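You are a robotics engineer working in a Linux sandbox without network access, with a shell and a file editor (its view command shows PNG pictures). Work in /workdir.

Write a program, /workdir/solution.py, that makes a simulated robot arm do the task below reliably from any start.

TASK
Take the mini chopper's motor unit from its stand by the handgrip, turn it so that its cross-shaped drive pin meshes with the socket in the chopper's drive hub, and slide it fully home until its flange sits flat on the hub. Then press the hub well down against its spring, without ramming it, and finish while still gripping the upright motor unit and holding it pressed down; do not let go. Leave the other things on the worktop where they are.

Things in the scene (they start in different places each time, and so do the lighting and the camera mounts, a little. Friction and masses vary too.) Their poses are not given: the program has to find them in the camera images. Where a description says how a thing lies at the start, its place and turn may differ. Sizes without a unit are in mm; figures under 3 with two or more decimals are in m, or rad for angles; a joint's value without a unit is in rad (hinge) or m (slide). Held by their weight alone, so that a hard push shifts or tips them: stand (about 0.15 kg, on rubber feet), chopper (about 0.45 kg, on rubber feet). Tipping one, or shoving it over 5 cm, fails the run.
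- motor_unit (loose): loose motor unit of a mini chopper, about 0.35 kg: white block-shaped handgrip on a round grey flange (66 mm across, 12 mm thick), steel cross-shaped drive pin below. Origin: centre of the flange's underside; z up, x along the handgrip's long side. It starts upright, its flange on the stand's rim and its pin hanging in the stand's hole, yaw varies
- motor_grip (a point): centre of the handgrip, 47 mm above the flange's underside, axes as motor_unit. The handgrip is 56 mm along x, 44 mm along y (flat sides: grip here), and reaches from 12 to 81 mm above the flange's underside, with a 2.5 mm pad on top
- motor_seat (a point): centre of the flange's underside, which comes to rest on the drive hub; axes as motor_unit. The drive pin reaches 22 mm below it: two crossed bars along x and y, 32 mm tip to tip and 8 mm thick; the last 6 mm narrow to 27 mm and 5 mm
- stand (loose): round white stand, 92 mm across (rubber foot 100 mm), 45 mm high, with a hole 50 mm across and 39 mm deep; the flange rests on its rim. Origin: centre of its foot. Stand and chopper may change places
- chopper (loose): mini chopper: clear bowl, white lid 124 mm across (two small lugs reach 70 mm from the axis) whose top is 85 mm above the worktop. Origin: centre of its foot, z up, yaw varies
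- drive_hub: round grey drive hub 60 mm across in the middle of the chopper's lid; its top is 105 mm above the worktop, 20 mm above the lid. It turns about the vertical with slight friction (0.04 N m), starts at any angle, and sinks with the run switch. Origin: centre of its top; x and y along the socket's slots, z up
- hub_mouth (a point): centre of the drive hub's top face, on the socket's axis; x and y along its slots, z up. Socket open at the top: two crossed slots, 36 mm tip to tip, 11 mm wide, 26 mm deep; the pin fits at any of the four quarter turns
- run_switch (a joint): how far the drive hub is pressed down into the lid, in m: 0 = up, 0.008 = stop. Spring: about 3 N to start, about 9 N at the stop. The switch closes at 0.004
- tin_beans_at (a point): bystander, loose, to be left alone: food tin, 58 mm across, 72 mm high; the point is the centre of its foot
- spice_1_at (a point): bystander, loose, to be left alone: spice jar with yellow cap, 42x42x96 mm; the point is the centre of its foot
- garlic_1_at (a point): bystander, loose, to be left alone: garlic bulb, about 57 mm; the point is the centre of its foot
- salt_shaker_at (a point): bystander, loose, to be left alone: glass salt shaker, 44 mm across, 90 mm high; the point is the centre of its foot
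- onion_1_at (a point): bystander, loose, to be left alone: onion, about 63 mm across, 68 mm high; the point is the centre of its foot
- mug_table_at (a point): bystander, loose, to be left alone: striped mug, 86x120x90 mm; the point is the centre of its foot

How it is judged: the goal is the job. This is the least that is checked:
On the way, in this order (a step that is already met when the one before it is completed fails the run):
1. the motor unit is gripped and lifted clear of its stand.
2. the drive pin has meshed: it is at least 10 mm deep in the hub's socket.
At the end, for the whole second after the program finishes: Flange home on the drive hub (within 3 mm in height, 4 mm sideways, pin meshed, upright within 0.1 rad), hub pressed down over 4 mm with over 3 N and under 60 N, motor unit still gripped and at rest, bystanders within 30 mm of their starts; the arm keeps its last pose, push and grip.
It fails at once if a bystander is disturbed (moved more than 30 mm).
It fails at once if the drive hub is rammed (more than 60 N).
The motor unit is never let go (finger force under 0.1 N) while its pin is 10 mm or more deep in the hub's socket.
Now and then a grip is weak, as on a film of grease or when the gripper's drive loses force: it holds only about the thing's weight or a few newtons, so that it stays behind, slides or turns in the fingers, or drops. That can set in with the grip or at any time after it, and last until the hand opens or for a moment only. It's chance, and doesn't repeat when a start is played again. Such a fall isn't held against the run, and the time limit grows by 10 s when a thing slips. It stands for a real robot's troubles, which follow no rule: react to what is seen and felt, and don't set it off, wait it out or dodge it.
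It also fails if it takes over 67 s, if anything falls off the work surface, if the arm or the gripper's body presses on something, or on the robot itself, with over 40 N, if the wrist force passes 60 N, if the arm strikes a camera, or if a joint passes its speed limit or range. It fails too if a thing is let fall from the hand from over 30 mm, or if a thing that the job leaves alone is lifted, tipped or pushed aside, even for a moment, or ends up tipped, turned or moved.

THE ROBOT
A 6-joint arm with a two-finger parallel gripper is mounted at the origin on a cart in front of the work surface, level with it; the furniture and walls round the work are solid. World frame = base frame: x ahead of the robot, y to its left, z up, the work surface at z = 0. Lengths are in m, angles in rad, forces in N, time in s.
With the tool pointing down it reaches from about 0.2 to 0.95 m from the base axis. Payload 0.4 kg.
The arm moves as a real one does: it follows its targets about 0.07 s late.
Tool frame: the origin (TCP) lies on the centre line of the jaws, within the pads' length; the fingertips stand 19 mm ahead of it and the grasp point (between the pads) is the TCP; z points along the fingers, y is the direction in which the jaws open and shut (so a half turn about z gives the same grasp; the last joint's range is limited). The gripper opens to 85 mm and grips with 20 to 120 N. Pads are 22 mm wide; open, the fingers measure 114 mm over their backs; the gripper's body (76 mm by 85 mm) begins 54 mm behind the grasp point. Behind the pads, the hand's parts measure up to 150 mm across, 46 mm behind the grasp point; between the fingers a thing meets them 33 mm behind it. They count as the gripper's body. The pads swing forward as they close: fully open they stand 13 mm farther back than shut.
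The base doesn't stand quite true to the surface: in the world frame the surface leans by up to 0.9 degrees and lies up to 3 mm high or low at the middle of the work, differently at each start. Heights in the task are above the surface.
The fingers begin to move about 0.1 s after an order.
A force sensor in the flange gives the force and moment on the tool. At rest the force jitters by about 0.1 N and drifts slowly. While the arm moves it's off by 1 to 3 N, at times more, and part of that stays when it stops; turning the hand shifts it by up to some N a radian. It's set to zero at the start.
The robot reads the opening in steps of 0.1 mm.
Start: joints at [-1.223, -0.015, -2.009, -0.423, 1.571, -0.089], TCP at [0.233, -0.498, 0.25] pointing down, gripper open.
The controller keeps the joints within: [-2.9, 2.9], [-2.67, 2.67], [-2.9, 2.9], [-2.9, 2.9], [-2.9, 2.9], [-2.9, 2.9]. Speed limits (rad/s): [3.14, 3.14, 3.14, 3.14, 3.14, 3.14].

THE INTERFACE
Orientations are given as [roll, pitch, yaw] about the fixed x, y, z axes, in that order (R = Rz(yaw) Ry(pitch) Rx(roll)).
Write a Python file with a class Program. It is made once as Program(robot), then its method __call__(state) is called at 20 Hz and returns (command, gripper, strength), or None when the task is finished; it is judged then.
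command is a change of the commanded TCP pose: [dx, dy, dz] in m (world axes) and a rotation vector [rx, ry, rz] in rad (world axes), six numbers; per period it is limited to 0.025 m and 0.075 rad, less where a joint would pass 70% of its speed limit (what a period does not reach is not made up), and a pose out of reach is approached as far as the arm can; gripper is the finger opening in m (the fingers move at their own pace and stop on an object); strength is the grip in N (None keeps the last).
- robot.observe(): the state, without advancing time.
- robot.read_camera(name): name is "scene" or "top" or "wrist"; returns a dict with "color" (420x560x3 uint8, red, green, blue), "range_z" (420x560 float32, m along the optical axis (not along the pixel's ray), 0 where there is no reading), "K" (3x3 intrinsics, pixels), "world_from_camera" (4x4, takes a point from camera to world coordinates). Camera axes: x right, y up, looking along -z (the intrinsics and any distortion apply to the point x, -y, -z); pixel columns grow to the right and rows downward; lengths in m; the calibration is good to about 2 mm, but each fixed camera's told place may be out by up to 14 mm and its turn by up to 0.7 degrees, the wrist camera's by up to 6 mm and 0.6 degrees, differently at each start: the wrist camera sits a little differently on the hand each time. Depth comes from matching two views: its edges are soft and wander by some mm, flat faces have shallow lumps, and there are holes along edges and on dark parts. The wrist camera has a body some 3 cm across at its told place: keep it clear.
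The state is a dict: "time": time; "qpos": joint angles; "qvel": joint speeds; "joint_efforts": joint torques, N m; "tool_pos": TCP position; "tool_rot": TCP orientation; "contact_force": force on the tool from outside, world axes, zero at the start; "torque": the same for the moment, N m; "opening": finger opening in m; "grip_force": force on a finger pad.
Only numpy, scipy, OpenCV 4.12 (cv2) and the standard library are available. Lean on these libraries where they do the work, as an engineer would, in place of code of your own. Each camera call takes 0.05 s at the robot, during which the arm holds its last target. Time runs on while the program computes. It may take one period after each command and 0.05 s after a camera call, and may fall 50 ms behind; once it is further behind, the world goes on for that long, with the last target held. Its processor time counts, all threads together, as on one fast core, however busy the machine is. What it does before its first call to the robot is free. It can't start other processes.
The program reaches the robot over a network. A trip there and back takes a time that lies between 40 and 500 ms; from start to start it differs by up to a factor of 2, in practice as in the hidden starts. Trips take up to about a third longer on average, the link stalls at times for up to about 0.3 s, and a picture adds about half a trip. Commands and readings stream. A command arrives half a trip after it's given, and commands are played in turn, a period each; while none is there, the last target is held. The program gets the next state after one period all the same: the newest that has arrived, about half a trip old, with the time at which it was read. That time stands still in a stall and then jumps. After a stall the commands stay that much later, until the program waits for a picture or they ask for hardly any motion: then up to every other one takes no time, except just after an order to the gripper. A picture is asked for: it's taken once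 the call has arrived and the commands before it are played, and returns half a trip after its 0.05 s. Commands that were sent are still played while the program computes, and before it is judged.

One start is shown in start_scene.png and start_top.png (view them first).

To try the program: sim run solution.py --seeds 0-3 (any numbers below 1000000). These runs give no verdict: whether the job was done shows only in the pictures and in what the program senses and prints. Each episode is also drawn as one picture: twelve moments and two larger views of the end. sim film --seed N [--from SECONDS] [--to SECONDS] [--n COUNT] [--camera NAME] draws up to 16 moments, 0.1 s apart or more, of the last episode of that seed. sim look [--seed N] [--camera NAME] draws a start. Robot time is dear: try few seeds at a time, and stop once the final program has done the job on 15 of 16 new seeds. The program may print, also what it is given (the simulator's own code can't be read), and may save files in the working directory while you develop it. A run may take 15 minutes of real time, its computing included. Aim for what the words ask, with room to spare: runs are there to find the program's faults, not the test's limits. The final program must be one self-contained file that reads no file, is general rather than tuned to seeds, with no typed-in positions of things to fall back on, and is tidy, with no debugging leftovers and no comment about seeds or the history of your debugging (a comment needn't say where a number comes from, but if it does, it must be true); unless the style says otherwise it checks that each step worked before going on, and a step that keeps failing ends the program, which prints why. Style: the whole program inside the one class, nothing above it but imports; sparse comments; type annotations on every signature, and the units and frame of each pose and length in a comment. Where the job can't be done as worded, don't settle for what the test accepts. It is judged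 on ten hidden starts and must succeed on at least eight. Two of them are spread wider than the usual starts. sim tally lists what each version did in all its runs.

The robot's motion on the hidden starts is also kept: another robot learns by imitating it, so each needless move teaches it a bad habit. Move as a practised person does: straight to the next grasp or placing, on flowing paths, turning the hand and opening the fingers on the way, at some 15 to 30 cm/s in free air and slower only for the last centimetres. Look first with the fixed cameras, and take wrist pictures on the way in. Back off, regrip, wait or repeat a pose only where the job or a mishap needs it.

View /workdir/start_scene.png

View /workdir/start_top.png

```bash
cd /workdir; ls -la; sim --help; sim run --help; sim look --help; sim film --help; nproc; python3 -c "import matplotlib; print(matplotlib.__version__)"
```

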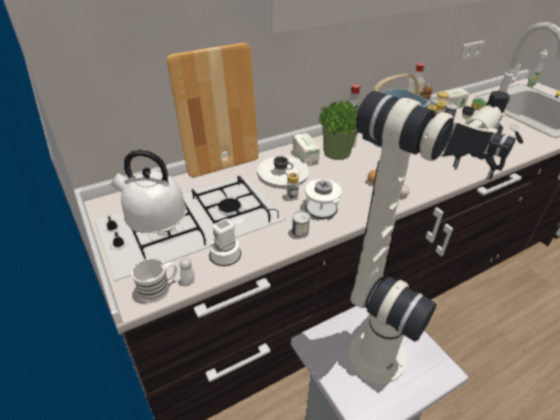

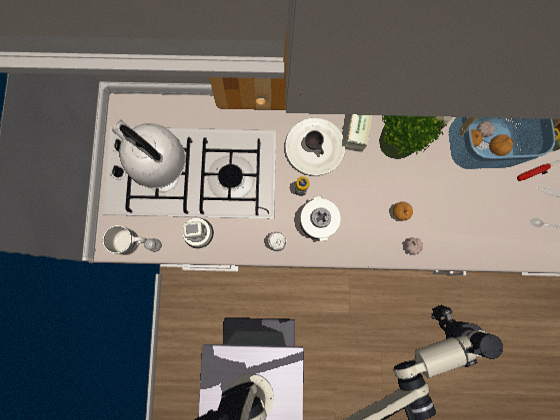

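```text
total 676
drwxr-xr-x  3 agent agent   4096 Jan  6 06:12 .
drwxr-xr-x 23 root  root    4096 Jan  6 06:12 ..
drwxr-xr-x  2 agent agent   4096 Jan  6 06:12 pics
-rw-r--r--  1 agent agent 284627 Jan  1  1970 start_scene.png
-rw-r--r--  1 agent agent 389764 Jan  1  1970 start_top.png
usage: sim [-h] {run,look,film,tally} ...

positional arguments:
  {run,look,film,tally}

options:
  -h, --help            show this help message and exit
usage: sim run [-h] [--seeds SEEDS] [--film] program

positional arguments:
  program

options:
  -h, --help     show this help message and exit
  --seeds SEEDS
  --film
usage: sim look [-h] [--seed SEED] [--camera CAMERA]

options:
  -h, --help       show this help message and exit
  --seed SEED
  --camera CAMERA
usage: sim film [-h] [--seed SEED] [--from START] [--to STOP] [--n N]
                [--camera CAMERA]

options:
  -h, --help       show this help message and exit
  --seed SEED
  --from START
  --to STOP
  --n N
  --camera CAMERA
4
Traceback (most recent call last):
  File "<string>", line 1, in <module>
    import matplotlib; print(matplotlib.__version__)
    ^^^^^^^^^^^^^^^^^
ModuleNotFoundError: No module named 'matplotlib'
```

```bash
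cd /workdir; mkdir -p dev data; cat > dev/cap.py <<'E'
import numpy as np, pickle, time, os
class Program:
    def __init__(self, robot):
        self.r=robot
    def __call__(self, s):
        d={'s':s}
        for n in ('top','scene','wrist'):
            t=self.r.observe()['time']
            d[n]=self.r.read_camera(n)
            print(n,t,self.r.observe()['time'],list(d[n].keys()))
            print(np.round(d[n]['K'],2),np.round(d[n]['world_from_camera'],4))
        print(s)
        k=len([f for f in os.listdir('/workdir/data') if f.startswith('cap')])
        pickle.dump(d,open(f'/workdir/data/cap{k}.pkl','wb'))
        return None
E
sim run dev/cap.py --seeds 0-5; ls data pics; python3 -c "import cv2,scipy;print(cv2.__version__,scipy.__version__)"
```

```text
seed 0: ran (2.58 s)
  peaks (forces smoothed over 0.04 s; joint_speed as a share of its limit): {'wrist_N': 0.63, 'joint_speed': 0.0}
  printed:
    top 0.0 0.2667 ['color', 'range_z', 'K', 'world_from_camera']
    [[425.8    0.   268.41]
     [  0.   425.8  209.8 ]
     [  0.     0.     1.  ]] [[-0.0031  0.9858 -0.1679  0.3462]
     [-1.     -0.0042 -0.0061 -0.034 ]
     [-0.0067  0.1679  0.9858  1.3905]
     [ 0.      0.      0.      1.    ]]
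    scene 0.2667 0.7167 ['color', 'range_z', 'K', 'world_from_camera']
    [[418.15   0.   283.26]
     [  0.   418.15 205.96]
     [  0.     0.     1.  ]] [[-0.527   0.5217 -0.6709 -0.3782]
     [-0.8493 -0.3531  0.3926  0.4679]
     [-0.0321  0.7767  0.6291  0.9321]
     [ 0.      0.      0.      1.    ]]
    wrist 0.7167 1.1667 ['color', 'range_z', 'K', 'world_from_camera']
    [[291.1    0.   283.01]
     [  0.   291.1  206.64]
     [  0.     0.     1.  ]] [[-0.9051  0.4082  0.1188  0.2526]
     [-0.4251 -0.8679 -0.2569 -0.5649]
     [-0.0017 -0.2831  0.9591  0.3692]
     [ 0.      0.      0.      1.    ]]
    {'time': 0.0, 'qpos': array([-1.22150303, -0.0132641 , -2.01230966, -0.41886424,  1.57250212,
           -0.0892111 ]), 'qvel': array([ 5.62845245e-04, -6.57911231e-04, -2.65954738e-04, -1.61344025e-03,
           -1.44593628e-03, -6.90583660e-05]), 'joint_efforts': array([-3.57723063e-02, -1.27217714e+01,  1.36196503e+01, -2.84051611e+00,
           -7.03088519e-03,  7.86192778e-03]), 'tool_pos': array([ 0.23312529, -0.49593515,  0.24666145]), 'tool_rot': array([-3.13905749,  0.0091957 , -1.13228828]), 'contact_force': array([0., 0., 0.]), 'torque': array([-6.24446847e-05, -8.78616664e-04,  5.31484357e-04]), 'grip_force': 0.0, 'opening': 0.085375}
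seed 1: ran (2.58 s)
  peaks (forces smoothed over 0.04 s; joint_speed as a share of its limit): {'wrist_N': 0.02, 'joint_speed': 0.0}
  printed:
    top 0.0 0.2833 ['color', 'range_z', 'K', 'world_from_camera']
    [[425.8    0.   268.41]
     [  0.   425.8  209.8 ]
     [  0.     0.     1.  ]] [[-1.8800e-02  9.9100e-01 -1.3230e-01  3.5280e-01]
     [-9.9980e-01 -1.8700e-02  2.2000e-03 -2.9000e-02]
     [-3.0000e-04  1.3230e-01  9.9120e-01  1.3793e+00]
     [ 0.0000e+00  0.0000e+00  0.0000e+00  1.0000e+00]]
    scene 0.2833 0.75 ['color', 'range_z', 'K', 'world_from_camera']
    [[418.15   0.   283.26]
     [  0.   418.15 205.96]
     [  0.     0.     1.  ]] [[-0.4903  0.5454 -0.6798 -0.3474]
     [-0.8716 -0.3082  0.3813  0.4971]
     [-0.0015  0.7794  0.6265  0.9306]
     [ 0.      0.      0.      1.    ]]
    wrist 0.75 1.125 ['color', 'range_z', 'K', 'world_from_camera']
    [[291.1    0.   283.01]
     [  0.   291.1  206.64]
     [  0.     0.     1.  ]] [[-0.9066  0.4042  0.1215  0.2502]
     [-0.422  -0.8702 -0.2542 -0.5656]
     [ 0.0029 -0.2817  0.9595  0.3703]
     [ 0.      0.      0.      1.    ]]
    {'time': 0.0, 'qpos': array([-1.22491859, -0.01504381, -2.01221517, -0.41894716,  1.56794824,
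           -0.08919769]), 'qvel': array([-3.26268668e-04, -2.59154518e-04, -9.70359808e-04, -1.81404512e-05,
            1.59830447e-03,  1.05840587e-03]), 'joint_efforts': array([  0.17568448, -16.78036266,  13.6186825 ,  -2.83645523,
             0.06552447,   0.01818765]), 'tool_pos': array([ 0.23059177, -0.49701804,  0.24769901]), 'tool_rot': array([ 3.13941757,  0.00765205, -1.13571864]), 'contact_force': array([0., 0., 0.]), 'torque': array([0.01018367, 0.00678872, 0.00383732]), 'grip_force': 0.0, 'opening': 0.085375}
seed 2: ran (2.41 s)
  peaks (forces smoothed over 0.04 s; joint_speed as a share of its limit): {'wrist_N': 0.02, 'joint_speed': 0.0}
  printed:
    top 0.0 0.2833 ['color', 'range_z', 'K', 'world_from_camera']
    [[425.8    0.   268.41]
     [  0.   425.8  209.8 ]
     [  0.     0.     1.  ]] [[-0.0303  0.9849 -0.1703  0.3252]
     [-0.9993 -0.0333 -0.0148 -0.0562]
     [-0.0203  0.1698  0.9853  1.4133]
     [ 0.      0.      0.      1.    ]]
    scene 0.2833 0.6417 ['color', 'range_z', 'K', 'world_from_camera']
    [[418.15   0.   283.26]
     [  0.   418.15 205.96]
     [  0.     0.     1.  ]] [[-0.4979  0.5375 -0.6806 -0.3882]
     [-0.8671 -0.3222  0.3799  0.4722]
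     [-0.0151  0.7793  0.6265  0.9278]
     [ 0.      0.      0.      1.    ]]
    wrist 0.6417 1.0083 ['color', 'range_z', 'K', 'world_from_camera']
    [[291.1    0.   283.01]
     [  0.   291.1  206.64]
     [  0.     0.     1.  ]] [[-0.9051  0.4086  0.1173  0.2525]
     [-0.4251 -0.8683 -0.2557 -0.5646]
     [-0.0027 -0.2812  0.9596  0.3703]
     [ 0.      0.      0.      1.    ]]
    {'time': 0.0, 'qpos': array([-1.22148539, -0.0150448 , -2.01221038, -0.41894396,  1.57356939,
           -0.08919318]), 'qvel': array([-0.00042991, -0.00108959,  0.00080916,  0.00039653,  0.00042497,
           -0.00090844]), 'joint_efforts': array([-8.44840242e-02, -1.67095907e+01,  1.36348750e+01, -2.84325293e+00,
           -2.74192615e-02, -1.40504541e-02]), 'tool_pos': array([ 0.23332566, -0.49584987,  0.24770163]), 'tool_rot': array([-3.13816919,  0.00714876, -1.13229027]), 'contact_force': array([0., 0., 0.]), 'torque': array([-0.00015633,  0.00147946,  0.00111565]), 'grip_force': 0.0, 'opening': 0.085375}
seed 3: ran (2.7 s)
  peaks (forces smoothed over 0.04 s; joint_speed as a share of its limit): {'wrist_N': 0.02, 'joint_speed': 0.0}
  printed:
    top 0.0 0.3167 ['color', 'range_z', 'K', 'world_from_camera']
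    [[425.8    0.   268.41]
     [  0.   425.8  209.8 ]
     [  0.     0.     1.  ]] [[-0.012   0.986  -0.1662  0.3224]
     [-0.9999 -0.0126 -0.0026 -0.0474]
     [-0.0046  0.1662  0.9861  1.4022]
     [ 0.      0.      0.      1.    ]]
    scene 0.3167 0.8083 ['color', 'range_z', 'K', 'world_from_camera']
    [[418.15   0.   283.26]
     [  0.   418.15 205.96]
     [  0.     0.     1.  ]] [[-0.4752  0.5393 -0.6952 -0.3873]
     [-0.8798 -0.2822  0.3825  0.4913]
     [ 0.0101  0.7934  0.6086  0.9164]
     [ 0.      0.      0.      1.    ]]
    wrist 0.8083 1.2667 ['color', 'range_z', 'K', 'world_from_camera']
    [[291.1    0.   283.01]
     [  0.   291.1  206.64]
     [  0.     0.     1.  ]] [[-0.9051  0.4087  0.1171  0.2526]
     [-0.4251 -0.8683 -0.2557 -0.5646]
     [-0.0028 -0.2812  0.9596  0.3703]
     [ 0.      0.      0.      1.    ]]
    {'time': 0.0, 'qpos': array([-1.22146202, -0.01504808, -2.01220782, -0.41892276,  1.57374826,
           -0.08920049]), 'qvel': array([-0.00058064,  0.00012106, -0.0002013 ,  0.00071603, -0.00042904,
           -0.00051205]), 'joint_efforts': array([-2.07479257e-01, -1.68958979e+01,  1.35726970e+01, -2.81211246e+00,
           -6.78759562e-02, -2.78834393e-03]), 'tool_pos': array([ 0.23336884, -0.49582938,  0.24770144]), 'tool_rot': array([-3.13798962,  0.0071481 , -1.13225963]), 'contact_force': array([0., 0., 0.]), 'torque': array([-0.00801704,  0.00125569,  0.00611159]), 'grip_force': 0.0, 'opening': 0.085375}
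seed 4: ran (2.65 s)
  peaks (forces smoothed over 0.04 s; joint_speed as a share of its limit): {'wrist_N': 0.64, 'joint_speed': 0.0}
  printed:
    top 0.0 0.35 ['color', 'range_z', 'K', 'world_from_camera']
    [[425.8    0.   268.41]
     [  0.   425.8  209.8 ]
     [  0.     0.     1.  ]] [[-0.0378  0.9862 -0.1613  0.3516]
     [-0.9993 -0.0364  0.0114 -0.0294]
     [ 0.0054  0.1617  0.9868  1.3747]
     [ 0.      0.      0.      1.    ]]
    scene 0.35 0.7833 ['color', 'range_z', 'K', 'world_from_camera']
    [[418.15   0.   283.26]
     [  0.   418.15 205.96]
     [  0.     0.     1.  ]] [[-0.5001  0.5552 -0.6645 -0.3595]
     [-0.8658 -0.3072  0.3949  0.5062]
     [ 0.0151  0.7729  0.6344  0.9583]
     [ 0.      0.      0.      1.    ]]
    wrist 0.7833 1.2083 ['color', 'range_z', 'K', 'world_from_camera']
    [[291.1    0.   283.01]
     [  0.   291.1  206.64]
     [  0.     0.     1.  ]] [[-0.9066  0.404   0.122   0.2503]
     [-0.422  -0.8697 -0.2559 -0.5658]
     [ 0.0027 -0.2835  0.959   0.3692]
     [ 0.      0.      0.      1.    ]]
    {'time': 0.0, 'qpos': array([-1.22491173, -0.01326088, -2.01231424, -0.41886109,  1.56801131,
           -0.08920054]), 'qvel': array([-6.54731630e-05,  6.01574490e-05,  9.59054417e-04,  1.97060332e-04,
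           -6.02207138e-04,  3.04310009e-04]), 'joint_efforts': array([ 1.38517994e-01, -1.28762659e+01,  1.35760384e+01, -2.82798101e+00,
            1.37391402e-02, -1.06629335e-02]), 'tool_pos': array([ 0.23060999, -0.49702132,  0.24665712]), 'tool_rot': array([ 3.13965575,  0.00960668, -1.1357074 ]), 'contact_force': array([0., 0., 0.]), 'torque': array([ 0.00142216, -0.00265991,  0.01244708]), 'grip_force': 0.0, 'opening': 0.085375}
seed 5: ran (3.18 s)
  peaks (forces smoothed over 0.04 s; joint_speed as a share of its limit): {'wrist_N': 0.02, 'joint_speed': 0.0}
  printed:
    top 0.0 0.5083 ['color', 'range_z', 'K', 'world_from_camera']
    [[425.8    0.   268.41]
     [  0.   425.8  209.8 ]
     [  0.     0.     1.  ]] [[-0.025   0.9839 -0.1769  0.3168]
     [-0.9996 -0.0268 -0.0075 -0.0524]
     [-0.0121  0.1767  0.9842  1.4014]
     [ 0.      0.      0.      1.    ]]
    scene 0.5083 1.1167 ['color', 'range_z', 'K', 'world_from_camera']
    [[418.15   0.   283.26]
     [  0.   418.15 205.96]
     [  0.     0.     1.  ]] [[-0.4947  0.5194 -0.6968 -0.3675]
     [-0.8689 -0.3108  0.3852  0.4964]
     [-0.0165  0.796   0.605   0.9292]
     [ 0.      0.      0.      1.    ]]
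    wrist 1.1167 1.7 ['color', 'range_z', 'K', 'world_from_camera']
    [[291.1    0.   283.01]
     [  0.   291.1  206.64]
     [  0.     0.     1.  ]] [[-0.9051  0.4086  0.1173  0.2525]
     [-0.4251 -0.8683 -0.2557 -0.5646]
     [-0.0026 -0.2813  0.9596  0.3703]
     [ 0.      0.      0.      1.    ]]
    {'time': 0.0, 'qpos': array([-1.22149222, -0.01504968, -2.01221551, -0.41892632,  1.57353923,
           -0.08920668]), 'qvel': array([ 4.65911117e-04,  8.32705009e-04, -7.62729229e-04, -1.04246569e-03,
            2.27081809e-04, -2.05364195e-05]), 'joint_efforts': array([-6.92752471e-02, -1.67060491e+01,  1.36290734e+01, -2.82846794e+00,
           -3.85047469e-02,  9.09056874e-03]), 'tool_pos': array([ 0.23331486, -0.49584827,  0.24769853]), 'tool_rot': array([-3.13819755,  0.00716923, -1.13228358]), 'contact_force': array([0., 0., 0.]), 'torque': array([-0.01197896, -0.00421313, -0.00102197]), 'grip_force': 0.0, 'opening': 0.085375}
6 run
data:
cap0.pkl
cap1.pkl
cap2.pkl
cap3.pkl
cap4.pkl
cap5.pkl

pics:
4.12.0 1.16.1
```

```bash
cd /workdir; cat > dev/u.py <<'E'
import numpy as np, cv2, pickle
def cloud(c):
    z=c['range_z'];K=c['K'];T=c['world_from_camera']
    v,u=np.mgrid[:z.shape[0],:z.shape[1]]
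    P=np.stack([(u-K[0,2])/K[0,0]*z,-(v-K[1,2])/K[1,1]*z,-z],-1)
    return P@T[:3,:3].T+T[:3,3]
def hm(c,lo=-0.02,hi=0.16):
    P=cloud(c);h=np.clip((P[...,2]-lo)/(hi-lo),0,1)
    im=cv2.applyColorMap((h*255).astype(np.uint8),cv2.COLORMAP_TURBO);im[c['range_z']==0]=0
    return im
E
cat > dev/v1.py <<'E'
from u import *
rows=[]
for k in range(6):
    d=pickle.load(open(f'../data/cap{k}.pkl','rb'));c=d['top']
    a=np.hstack([c['color'][110:290,70:470,::-1],hm(c)[110:290,70:470]])
    rows.append(cv2.resize(a,None,fx=2,fy=2,interpolation=cv2.INTER_NEAREST))
cv2.imwrite('a.png',np.vstack(rows[:3]));cv2.imwrite('b.png',np.vstack(rows[3:]))
d=pickle.load(open(f'../data/cap0.pkl','rb'))
cv2.imwrite('c.png',np.vstack([np.hstack([d[n]['color'][...,::-1],hm(d[n])]) for n in('scene','wrist')]))
E
cd dev; python3 v1.py
```

View /workdir/dev/a.png

View /workdir/dev/b.png

View /workdir/dev/c.png

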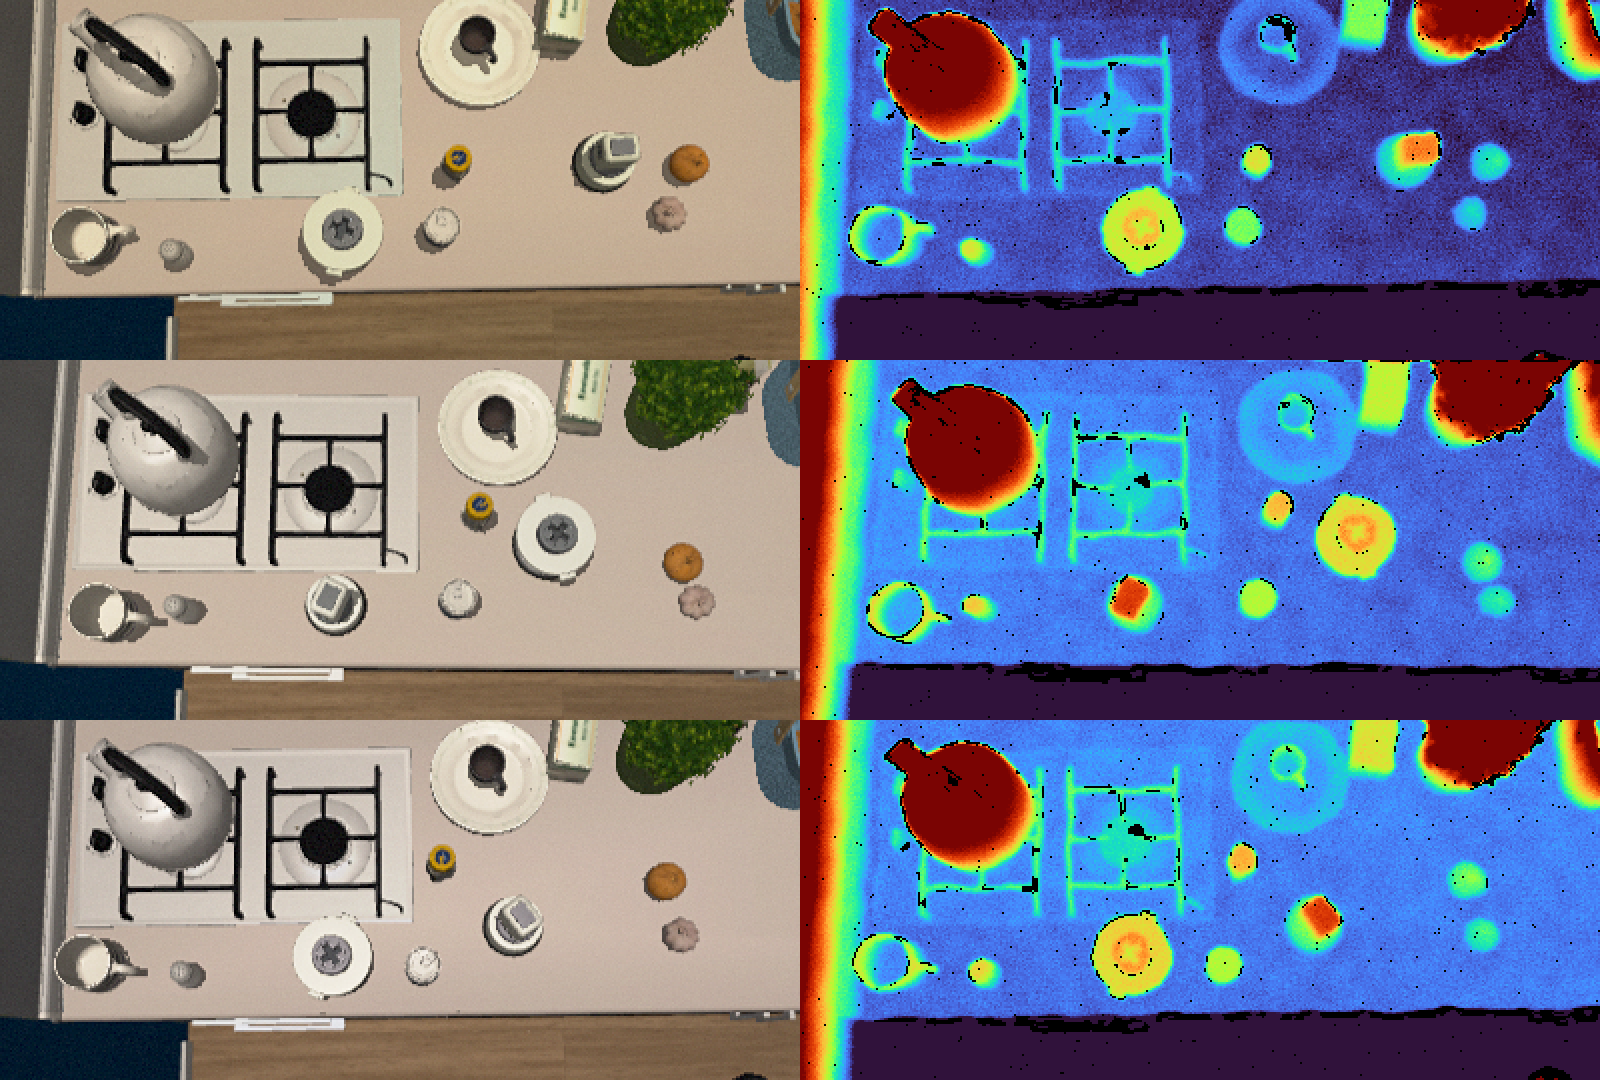

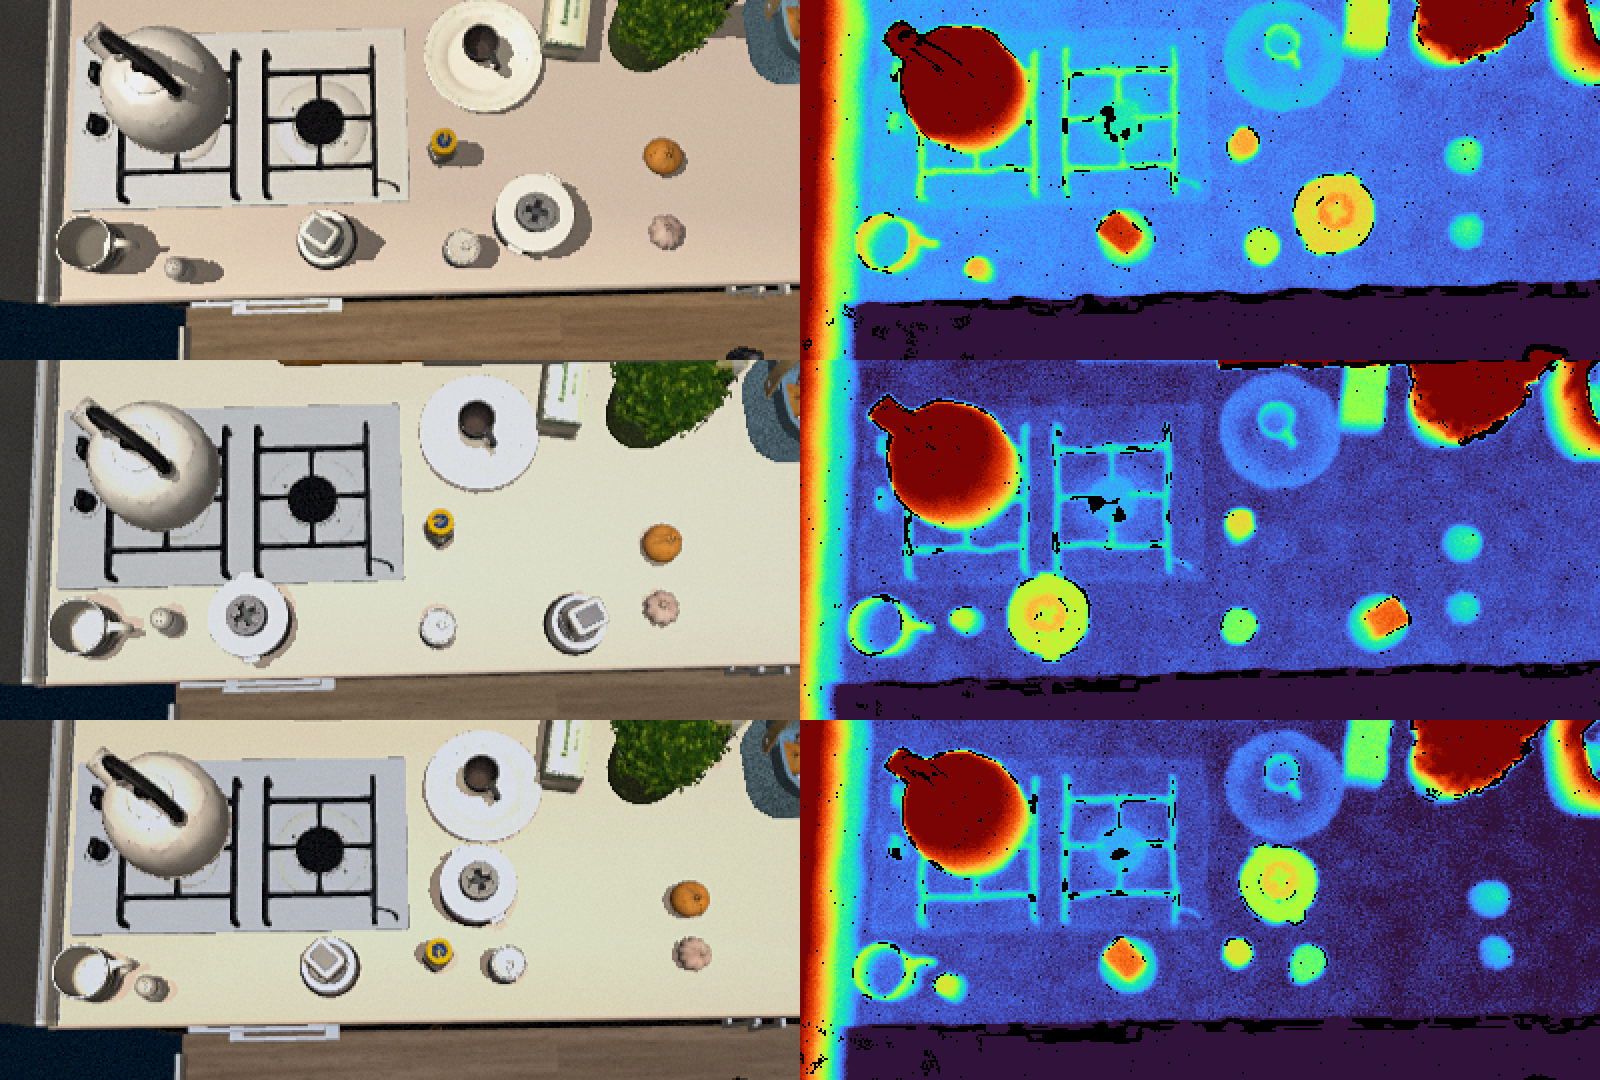

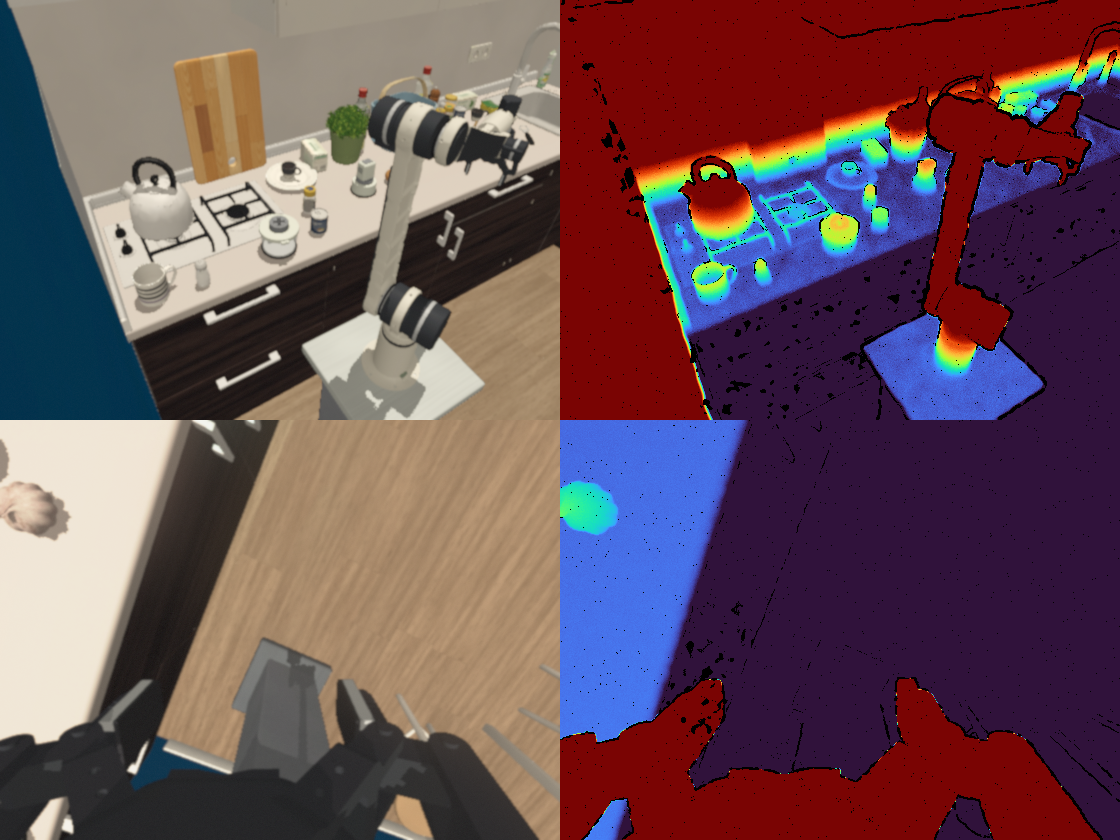

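```bash
cd /workdir/dev; cat > v2.py <<'E'
from u import *
from scipy.spatial.transform import Rotation as R
rows=[]
np.set_printoptions(precision=2,suppress=True)
for k in range(6):
    d=pickle.load(open(f'../data/cap{k}.pkl','rb'));c=d['wrist'];s=d['s']
    Rt=R.from_euler('xyz',s['tool_rot']).as_matrix()
    T=c['world_from_camera']
    print(k,(T[:3,3]-s['tool_pos'])@Rt*1000,R.from_matrix(Rt.T@T[:3,:3]).as_euler('xyz',degrees=True))
    P=(cloud(c)-s['tool_pos'])@Rt*1000
    ok=(c['range_z']>0)
    p=P[ok&(P[...,2]<40)]
    im=np.zeros((400,1300,3),np.uint8)
    for a,b,o in((1,2,400),(0,2,1050)):
        q=p if a==1 else p[abs(p[:,1])<60]
        u=(q[:,a]*5+o).astype(int);v=(q[:,b]*5+300).astype(int);m=(u>=0)&(u<1300)&(v>=0)&(v<400)
        im[v[m],u[m]]=np.where(q[m,1:2]>0,[255,255,0],[0,255,255])
        cv2.line(im,(o,0),(o,400),(0,0,255))
    cv2.line(im,(0,300),(1300,300),(0,0,255))
    cr=cv2.resize(c['color'][240:350,80:460,::-1],None,fx=1.8,fy=1.8)
    cr2=cv2.resize(hm(c,0.2,0.3)[240:350,80:460],None,fx=1.8,fy=1.8)
    z=np.zeros((400,cr.shape[1],3),np.uint8);z[:cr.shape[0]*2]=np.vstack([cr,cr2])
    rows.append(np.hstack([im,z]))
cv2.imwrite('a.png',np.vstack(rows[:4]))
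d=pickle.load(open(f'../data/cap1.pkl','rb'))
im=np.zeros((1000,1600,3),np.uint8)
for n in('top','scene'):
    P=cloud(d[n])[d[n]['range_z']>0];P=P[(P[:,2]>-.05)&(P[:,2]<.9)];P=P[np.argsort(P[:,2])]
    u=(900-P[:,1]*1000).astype(int);v=(999-P[:,0]*900).astype(int);m=(u>=0)&(u<1600)&(v>=0)&(v<1000)
    col=cv2.applyColorMap((np.clip(P[m,2]/.7,0,1)*255).astype(np.uint8),cv2.COLORMAP_TURBO)[:,0]
    for du in(0,1,2):
      for dv in (0,1,2): im[np.clip(v[m]+dv,0,999),np.clip(u[m]+du,0,1599)]=col
for x in np.arange(0,1.1,.1): cv2.putText(im,f'{x:.1f}',(0,int(999-x*900)),0,.5,(255,255,255))
for y in np.arange(-.7,.9,.1): cv2.putText(im,f'{y:.1f}',(int(900-y*1000),990),0,.5,(255,255,255))
cv2.imwrite('b.png',im)
E
python3 v2.py
```

View /workdir/dev/a.png

View /workdir/dev/b.png

```text
0 [  69.5    11.36 -123.13] [164.07   0.04  89.97]
1 [  69.53   11.36 -123.18] [164.08   0.05  89.97]
2 [  69.5    11.37 -123.13] [164.07   0.05  89.97]
3 [  69.49   11.36 -123.14] [164.07   0.04  89.97]
4 [  69.54   11.36 -123.19] [164.08   0.05  89.97]
5 [  69.49   11.36 -123.13] [164.07   0.04  89.97]
```

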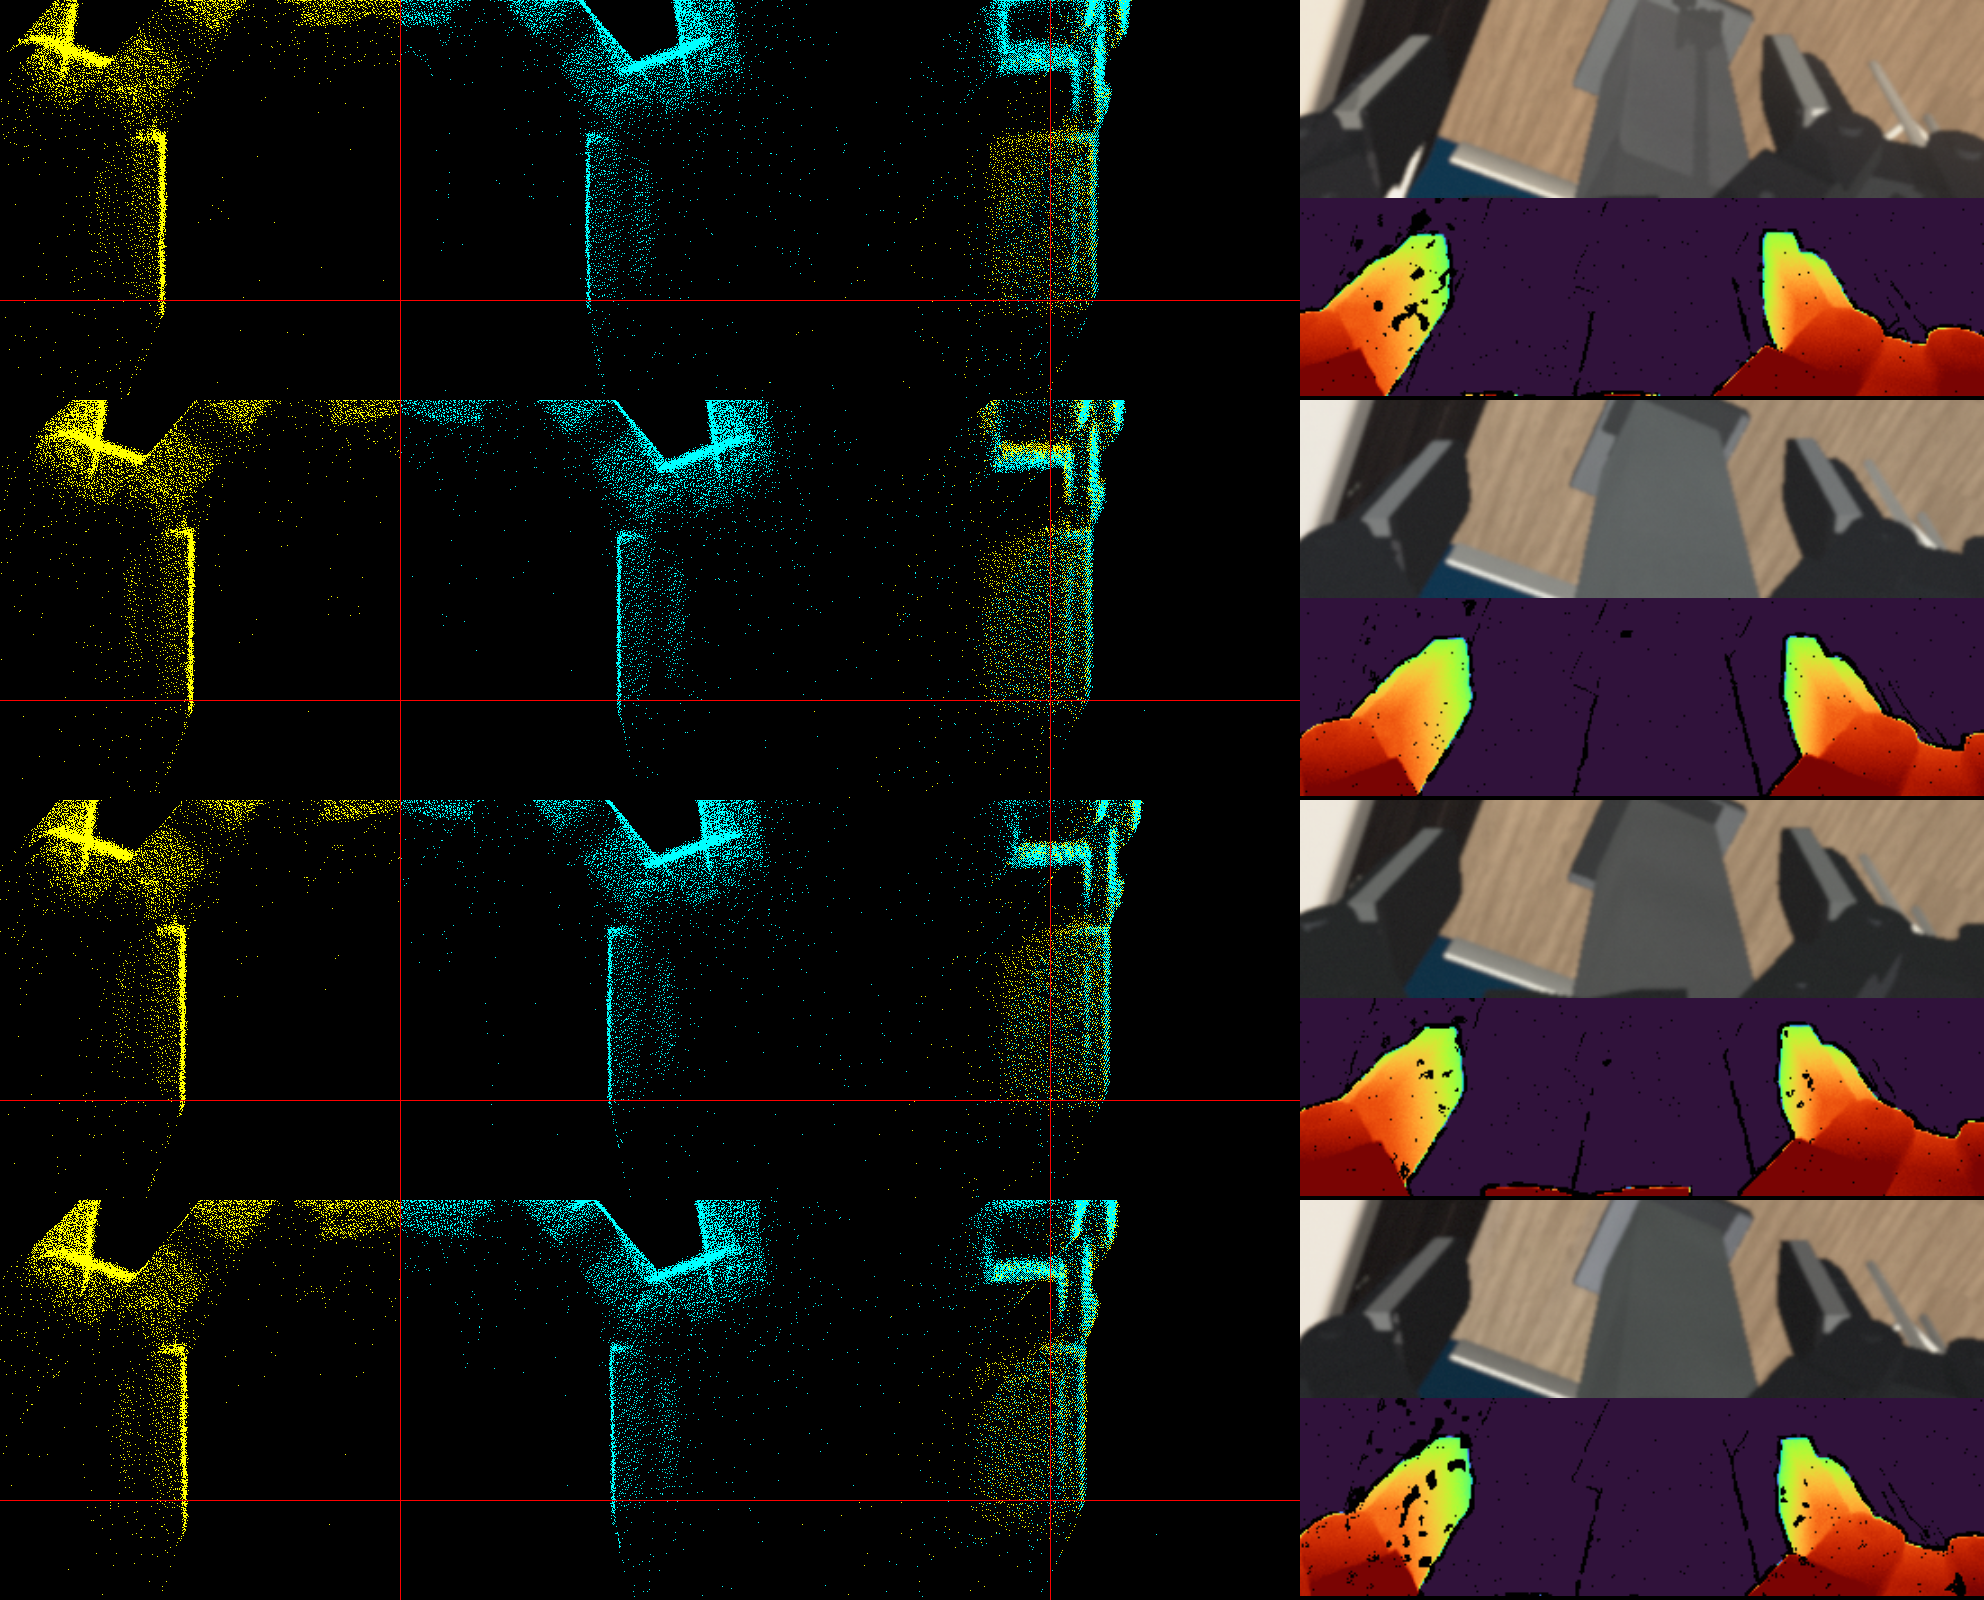

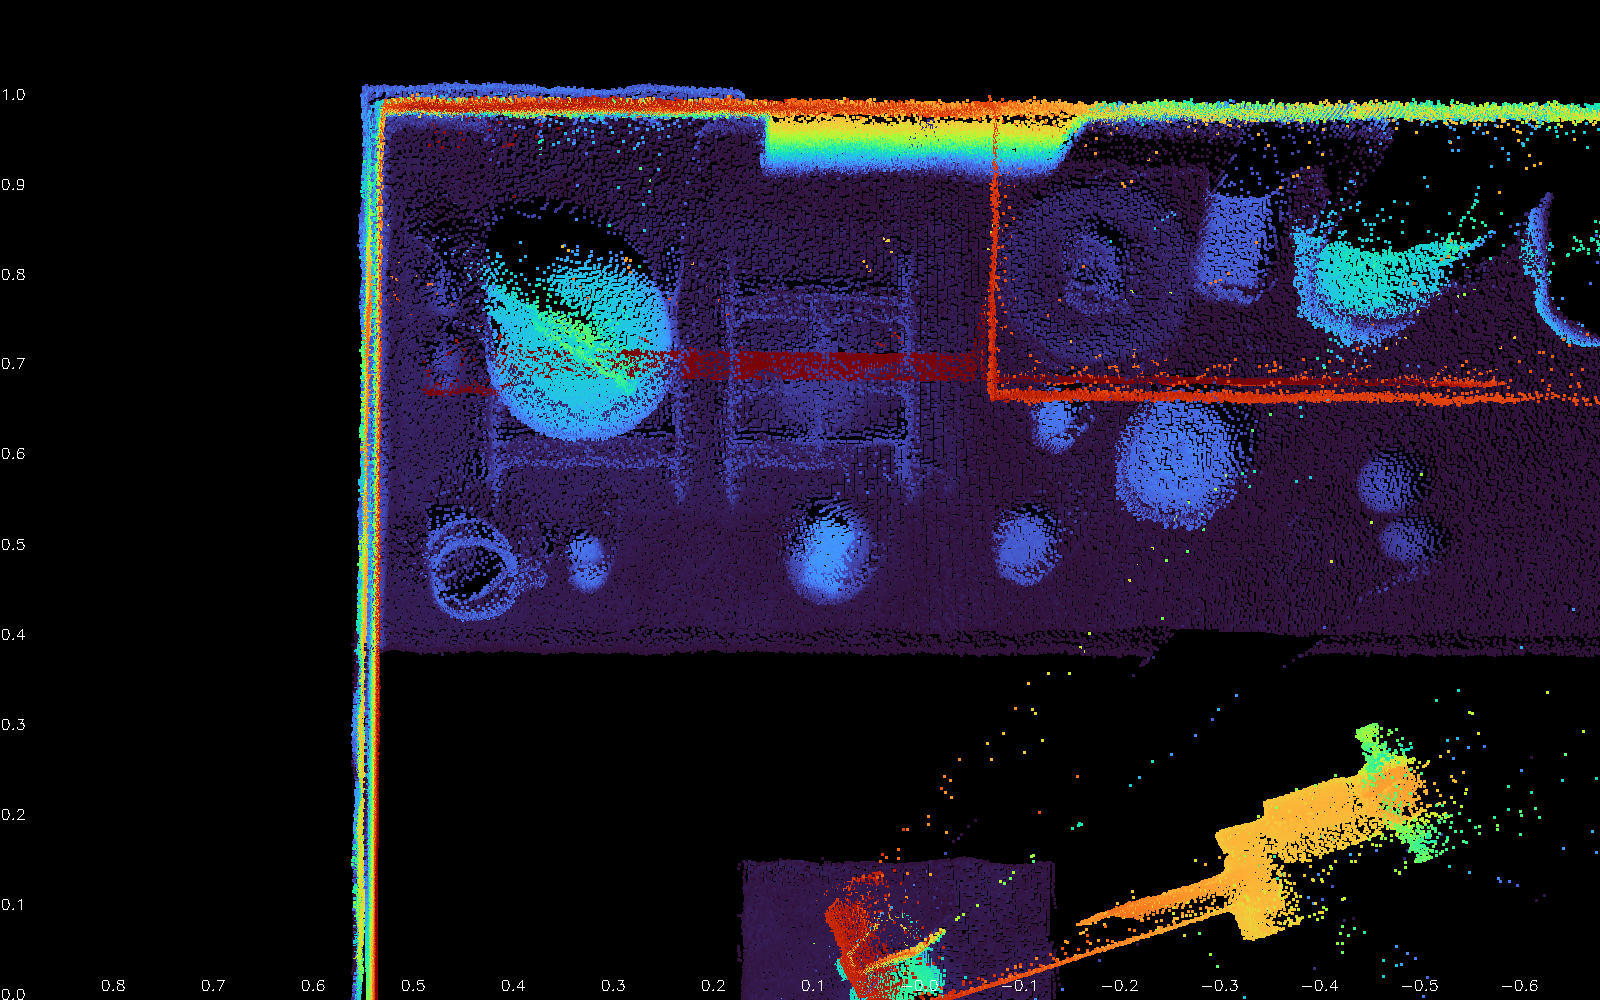

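```bash
cd /workdir/dev; cat > proto.py <<'E'
import numpy as np, cv2, pickle, os
from scipy.spatial.transform import Rotation as Rot
from scipy.interpolate import BSpline
def cloud(c):
    z=c['range_z'];K=c['K'];T=c['world_from_camera']
    v,u=np.mgrid[:z.shape[0],:z.shape[1]]
    P=np.stack([(u-K[0,2])/K[0,0]*z,-(v-K[1,2])/K[1,1]*z,-z],-1)
    return (P@T[:3,:3].T+T[:3,3])[z>0]
def plane(P):
    P=P[::5];P=P[abs(P[:,2])<.05]
    n,e=np.histogram(P[:,2],25,(-.05,.05));c=np.array([0,0,e[n.argmax()]+.002])
    A=np.c_[P[:,:2],np.ones(len(P))]
    for tol in(.012,.008,.005,.004):
        m=abs(A@c-P[:,2])<tol;c=np.linalg.lstsq(A[m],P[m,2],rcond=None)[0]
    return c
def top(c):
    P=cloud(c);r=np.hypot(P[:,0],P[:,1]);P=P[(r>.3)&(r<.95)&(P[:,0]>.2)&(P[:,2]<.4)&(P[:,2]>-.05)]
    pl=plane(P);h=P[:,2]-P[:,:2]@pl[:2]-pl[2]
    cell=.004;ij=((P[:,:2]+[0,1])/cell).astype(int)
    H=np.full((250,500),-1,np.float32);np.maximum.at(H,(ij[:,0],ij[:,1]),h)
    rr=np.hypot(*np.mgrid[-22:23,-22:23])*cell
    def sh(r0,r1,lo,hi):
        k=((rr>=r0)&(rr<=r1)).astype(np.float32)
        return cv2.filter2D(((H>lo)&(H<hi)).astype(np.float32),-1,k/k.sum())
    out=[]
    for s in (sh(0,.022,.113,.142)*(1-sh(.044,.056,.085,1)), sh(.036,.056,.073,.097)*sh(.016,.027,.093,.118)*(1-sh(.072,.084,.06,1))):
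        s=cv2.GaussianBlur(s,(0,0),1);i=np.array(np.unravel_index(s.argmax(),s.shape));xy=(i+.5)*cell-[0,1];out.append(xy)
        s2=s.copy();s2[i[0]-15:i[0]+15,i[1]-15:i[1]+15]=0
        print('top',xy,s.max(),s2.max())
    m=(np.linalg.norm(P[:,:2]-out[0],axis=1)<.045)&(h>.113)
    q=P[m,:2]-P[m,:2].mean(0);w,v=np.linalg.eigh(q.T@q)
    return out[0],np.arctan2(v[1,1],v[0,1]),out[1]
def wrap(a,p): return (a+p/2)%p-p/2
class Program:
    def __init__(s,r):
        s.r=r;s.g=s.job();s.log=[];s.pics=[];s.open=.085;s.tag=''
    def __call__(s,st):
        s.s=st
        try: c=next(s.g)
        except StopIteration:
            k=len([f for f in os.listdir('/workdir/data') if f.startswith('pro')])
            pickle.dump((s.log,s.pics),open(f'/workdir/data/pro{k}.pkl','wb'));return None
        s.log.append((st,s.p.copy(),s.yaw,s.tag))
        return c,s.open,60
    def pic(s,n):
        c=s.r.read_camera(n);s.s=c['s']=s.r.observe();s.pics.append(c);return c
    def glide(s,pts,yaw,v=.28):
        C=np.array([s.p]+pts);k=min(2,len(C)-1)
        sp=BSpline(np.r_[[0]*k,np.linspace(0,1,len(C)-k+1),[1]*k],C,k)(np.linspace(0,1,200))
        L=np.r_[0,np.cumsum(np.linalg.norm(np.diff(sp,axis=0),axis=1))]
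        T=max(L[-1]/v+.45,abs(yaw-s.yaw)/.9);n=int(T*20)+1;t=(np.arange(n)+.5)/n*T
        w=np.clip(np.minimum(t,T-t)/.45,0,1);w=w*w*(3-2*w);f=np.cumsum(w)/w.sum();y0=s.yaw
        for x in f:
            p=np.array([np.interp(x*L[-1],L,sp[:,i]) for i in range(3)]);y=y0+(yaw-y0)*x
            c=np.r_[p-s.p,0,0,y-s.yaw];s.p=p;s.yaw=y;yield c
    def hold(s,n):
        for _ in range(n): yield np.zeros(6)
    def job(s):
        s.p=s.s['tool_pos'].copy();s.yaw=s.s['tool_rot'][2]
        m,my,h=top(s.pic('top'))
        trav=np.arctan2(*(h-m)[::-1]);y=trav+wrap(my-trav,np.pi)
        az=np.arctan2(m[1],m[0]);y=az+wrap(y-az,2*np.pi)
        if abs(y-az)>2.3:y-=np.sign(y-az)*np.pi
        yield from s.glide([np.r_[m,.25],np.r_[m,.19]],y)
        c=s.pic('wrist');P=cloud(c);pl=plane(P);hh=P[:,2]-P[:,:2]@pl[:2]-pl[2]
        Rt=Rot.from_euler('xyz',s.s['tool_rot']).as_matrix();Q=(P-s.s['tool_pos'])@Rt
        f=Q[(Q[:,2]>-.025)&(Q[:,2]<-.003)&(abs(Q[:,1])<.06)&(abs(Q[:,1])>.03)]
        a=f[(f[:,0]<.003)&(f[:,0]>-.015)];dy=(np.median(a[a[:,1]>0,1])+np.median(a[a[:,1]<0,1]))/2
        dx=np.median(f[abs(f[:,1]-dy)>.045,0])-.011
        print('cal',dx,dy,pl,pl@np.r_[m,1])
        q=P[(np.linalg.norm(P[:,:2]-m,axis=1)<.07)&(abs(hh-.126)<.006)]
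        q=q[np.linalg.norm(q[:,:2]-np.median(q[:,:2],0),axis=1)<.04]
        cen,sz,an=cv2.minAreaRect(q[:,:2].astype(np.float32));an=np.radians(an)+(np.pi/2 if sz[1]>sz[0] else 0)
        g=np.r_[cen,np.median(q[:,2])-.0835+.058]-Rt@[dx,dy,0];y2=y+wrap(an-y,np.pi)
        print('motor',g,sz,g[:2]-m,y2-y)
        h=h+g[:2]-m
        yield from s.glide([g+[0,0,.05],g],y2,.15)
        s.open=0;s.tag='close'
        yield from s.hold(24)
        s.tag='carry';ex=np.array([np.cos(y2),np.sin(y2)]);v=h-.045*ex;z=g[2]+.06+.022+.03
        yield from s.glide([np.r_[g[:2],z+.01],np.r_[v,z+.01],np.r_[v,z]],y2)
        s.pic('wrist');s.tag='over'
        yield from s.glide([np.r_[h,z-.015]],y2,.1)
        s.pic('wrist');s.tag='fine'
        for d in ([0,0,.0002],[0,0,-.0002],[.0002,0,0],[-.0002,0,0],[0,.0002,0],[0,-.0002,0]):
            for _ in range(20):
                s.p=s.p+d;yield np.r_[d,0,0,0]
        yield from s.hold(10)
if __name__=='__main__':
    for k in range(6): print(top(pickle.load(open(f'../data/cap{k}.pkl','rb'))['top']))
E
python3 proto.py
```

```text
top [ 0.598 -0.37 ] 0.8728165 0.14972578
top [0.486 0.054] 0.8386536 0.008768789
(array([ 0.598, -0.37 ]), np.float64(1.7087617404669209), array([0.486, 0.054]))
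top [0.506 0.074] 0.9029837 0.13899098
top [ 0.61  -0.274] 0.7667823 0.018929869
(array([0.506, 0.074]), np.float64(2.6616913732042518), array([ 0.61 , -0.274]))
top [ 0.542 -0.234] 0.83646154 0.1509114
top [0.494 0.058] 0.7936218 0.010929684
(array([ 0.542, -0.234]), np.float64(-2.574175512467364), array([0.494, 0.058]))
top [0.502 0.082] 0.9089744 0.13499214
top [ 0.526 -0.25 ] 0.8209935 0.014746353
(array([0.502, 0.082]), np.float64(0.8741690475711418), array([ 0.526, -0.25 ]))
top [ 0.462 -0.322] 0.90893584 0.13253684
top [0.49  0.186] 0.81334543 0.011093336
(array([ 0.462, -0.322]), np.float64(2.012842117391889), array([0.49 , 0.186]))
top [0.49 0.07] 0.88934004 0.1261284
top [ 0.614 -0.174] 0.804833 0.012961529
(array([0.49, 0.07]), np.float64(-2.419433280627856), array([ 0.614, -0.174]))
```

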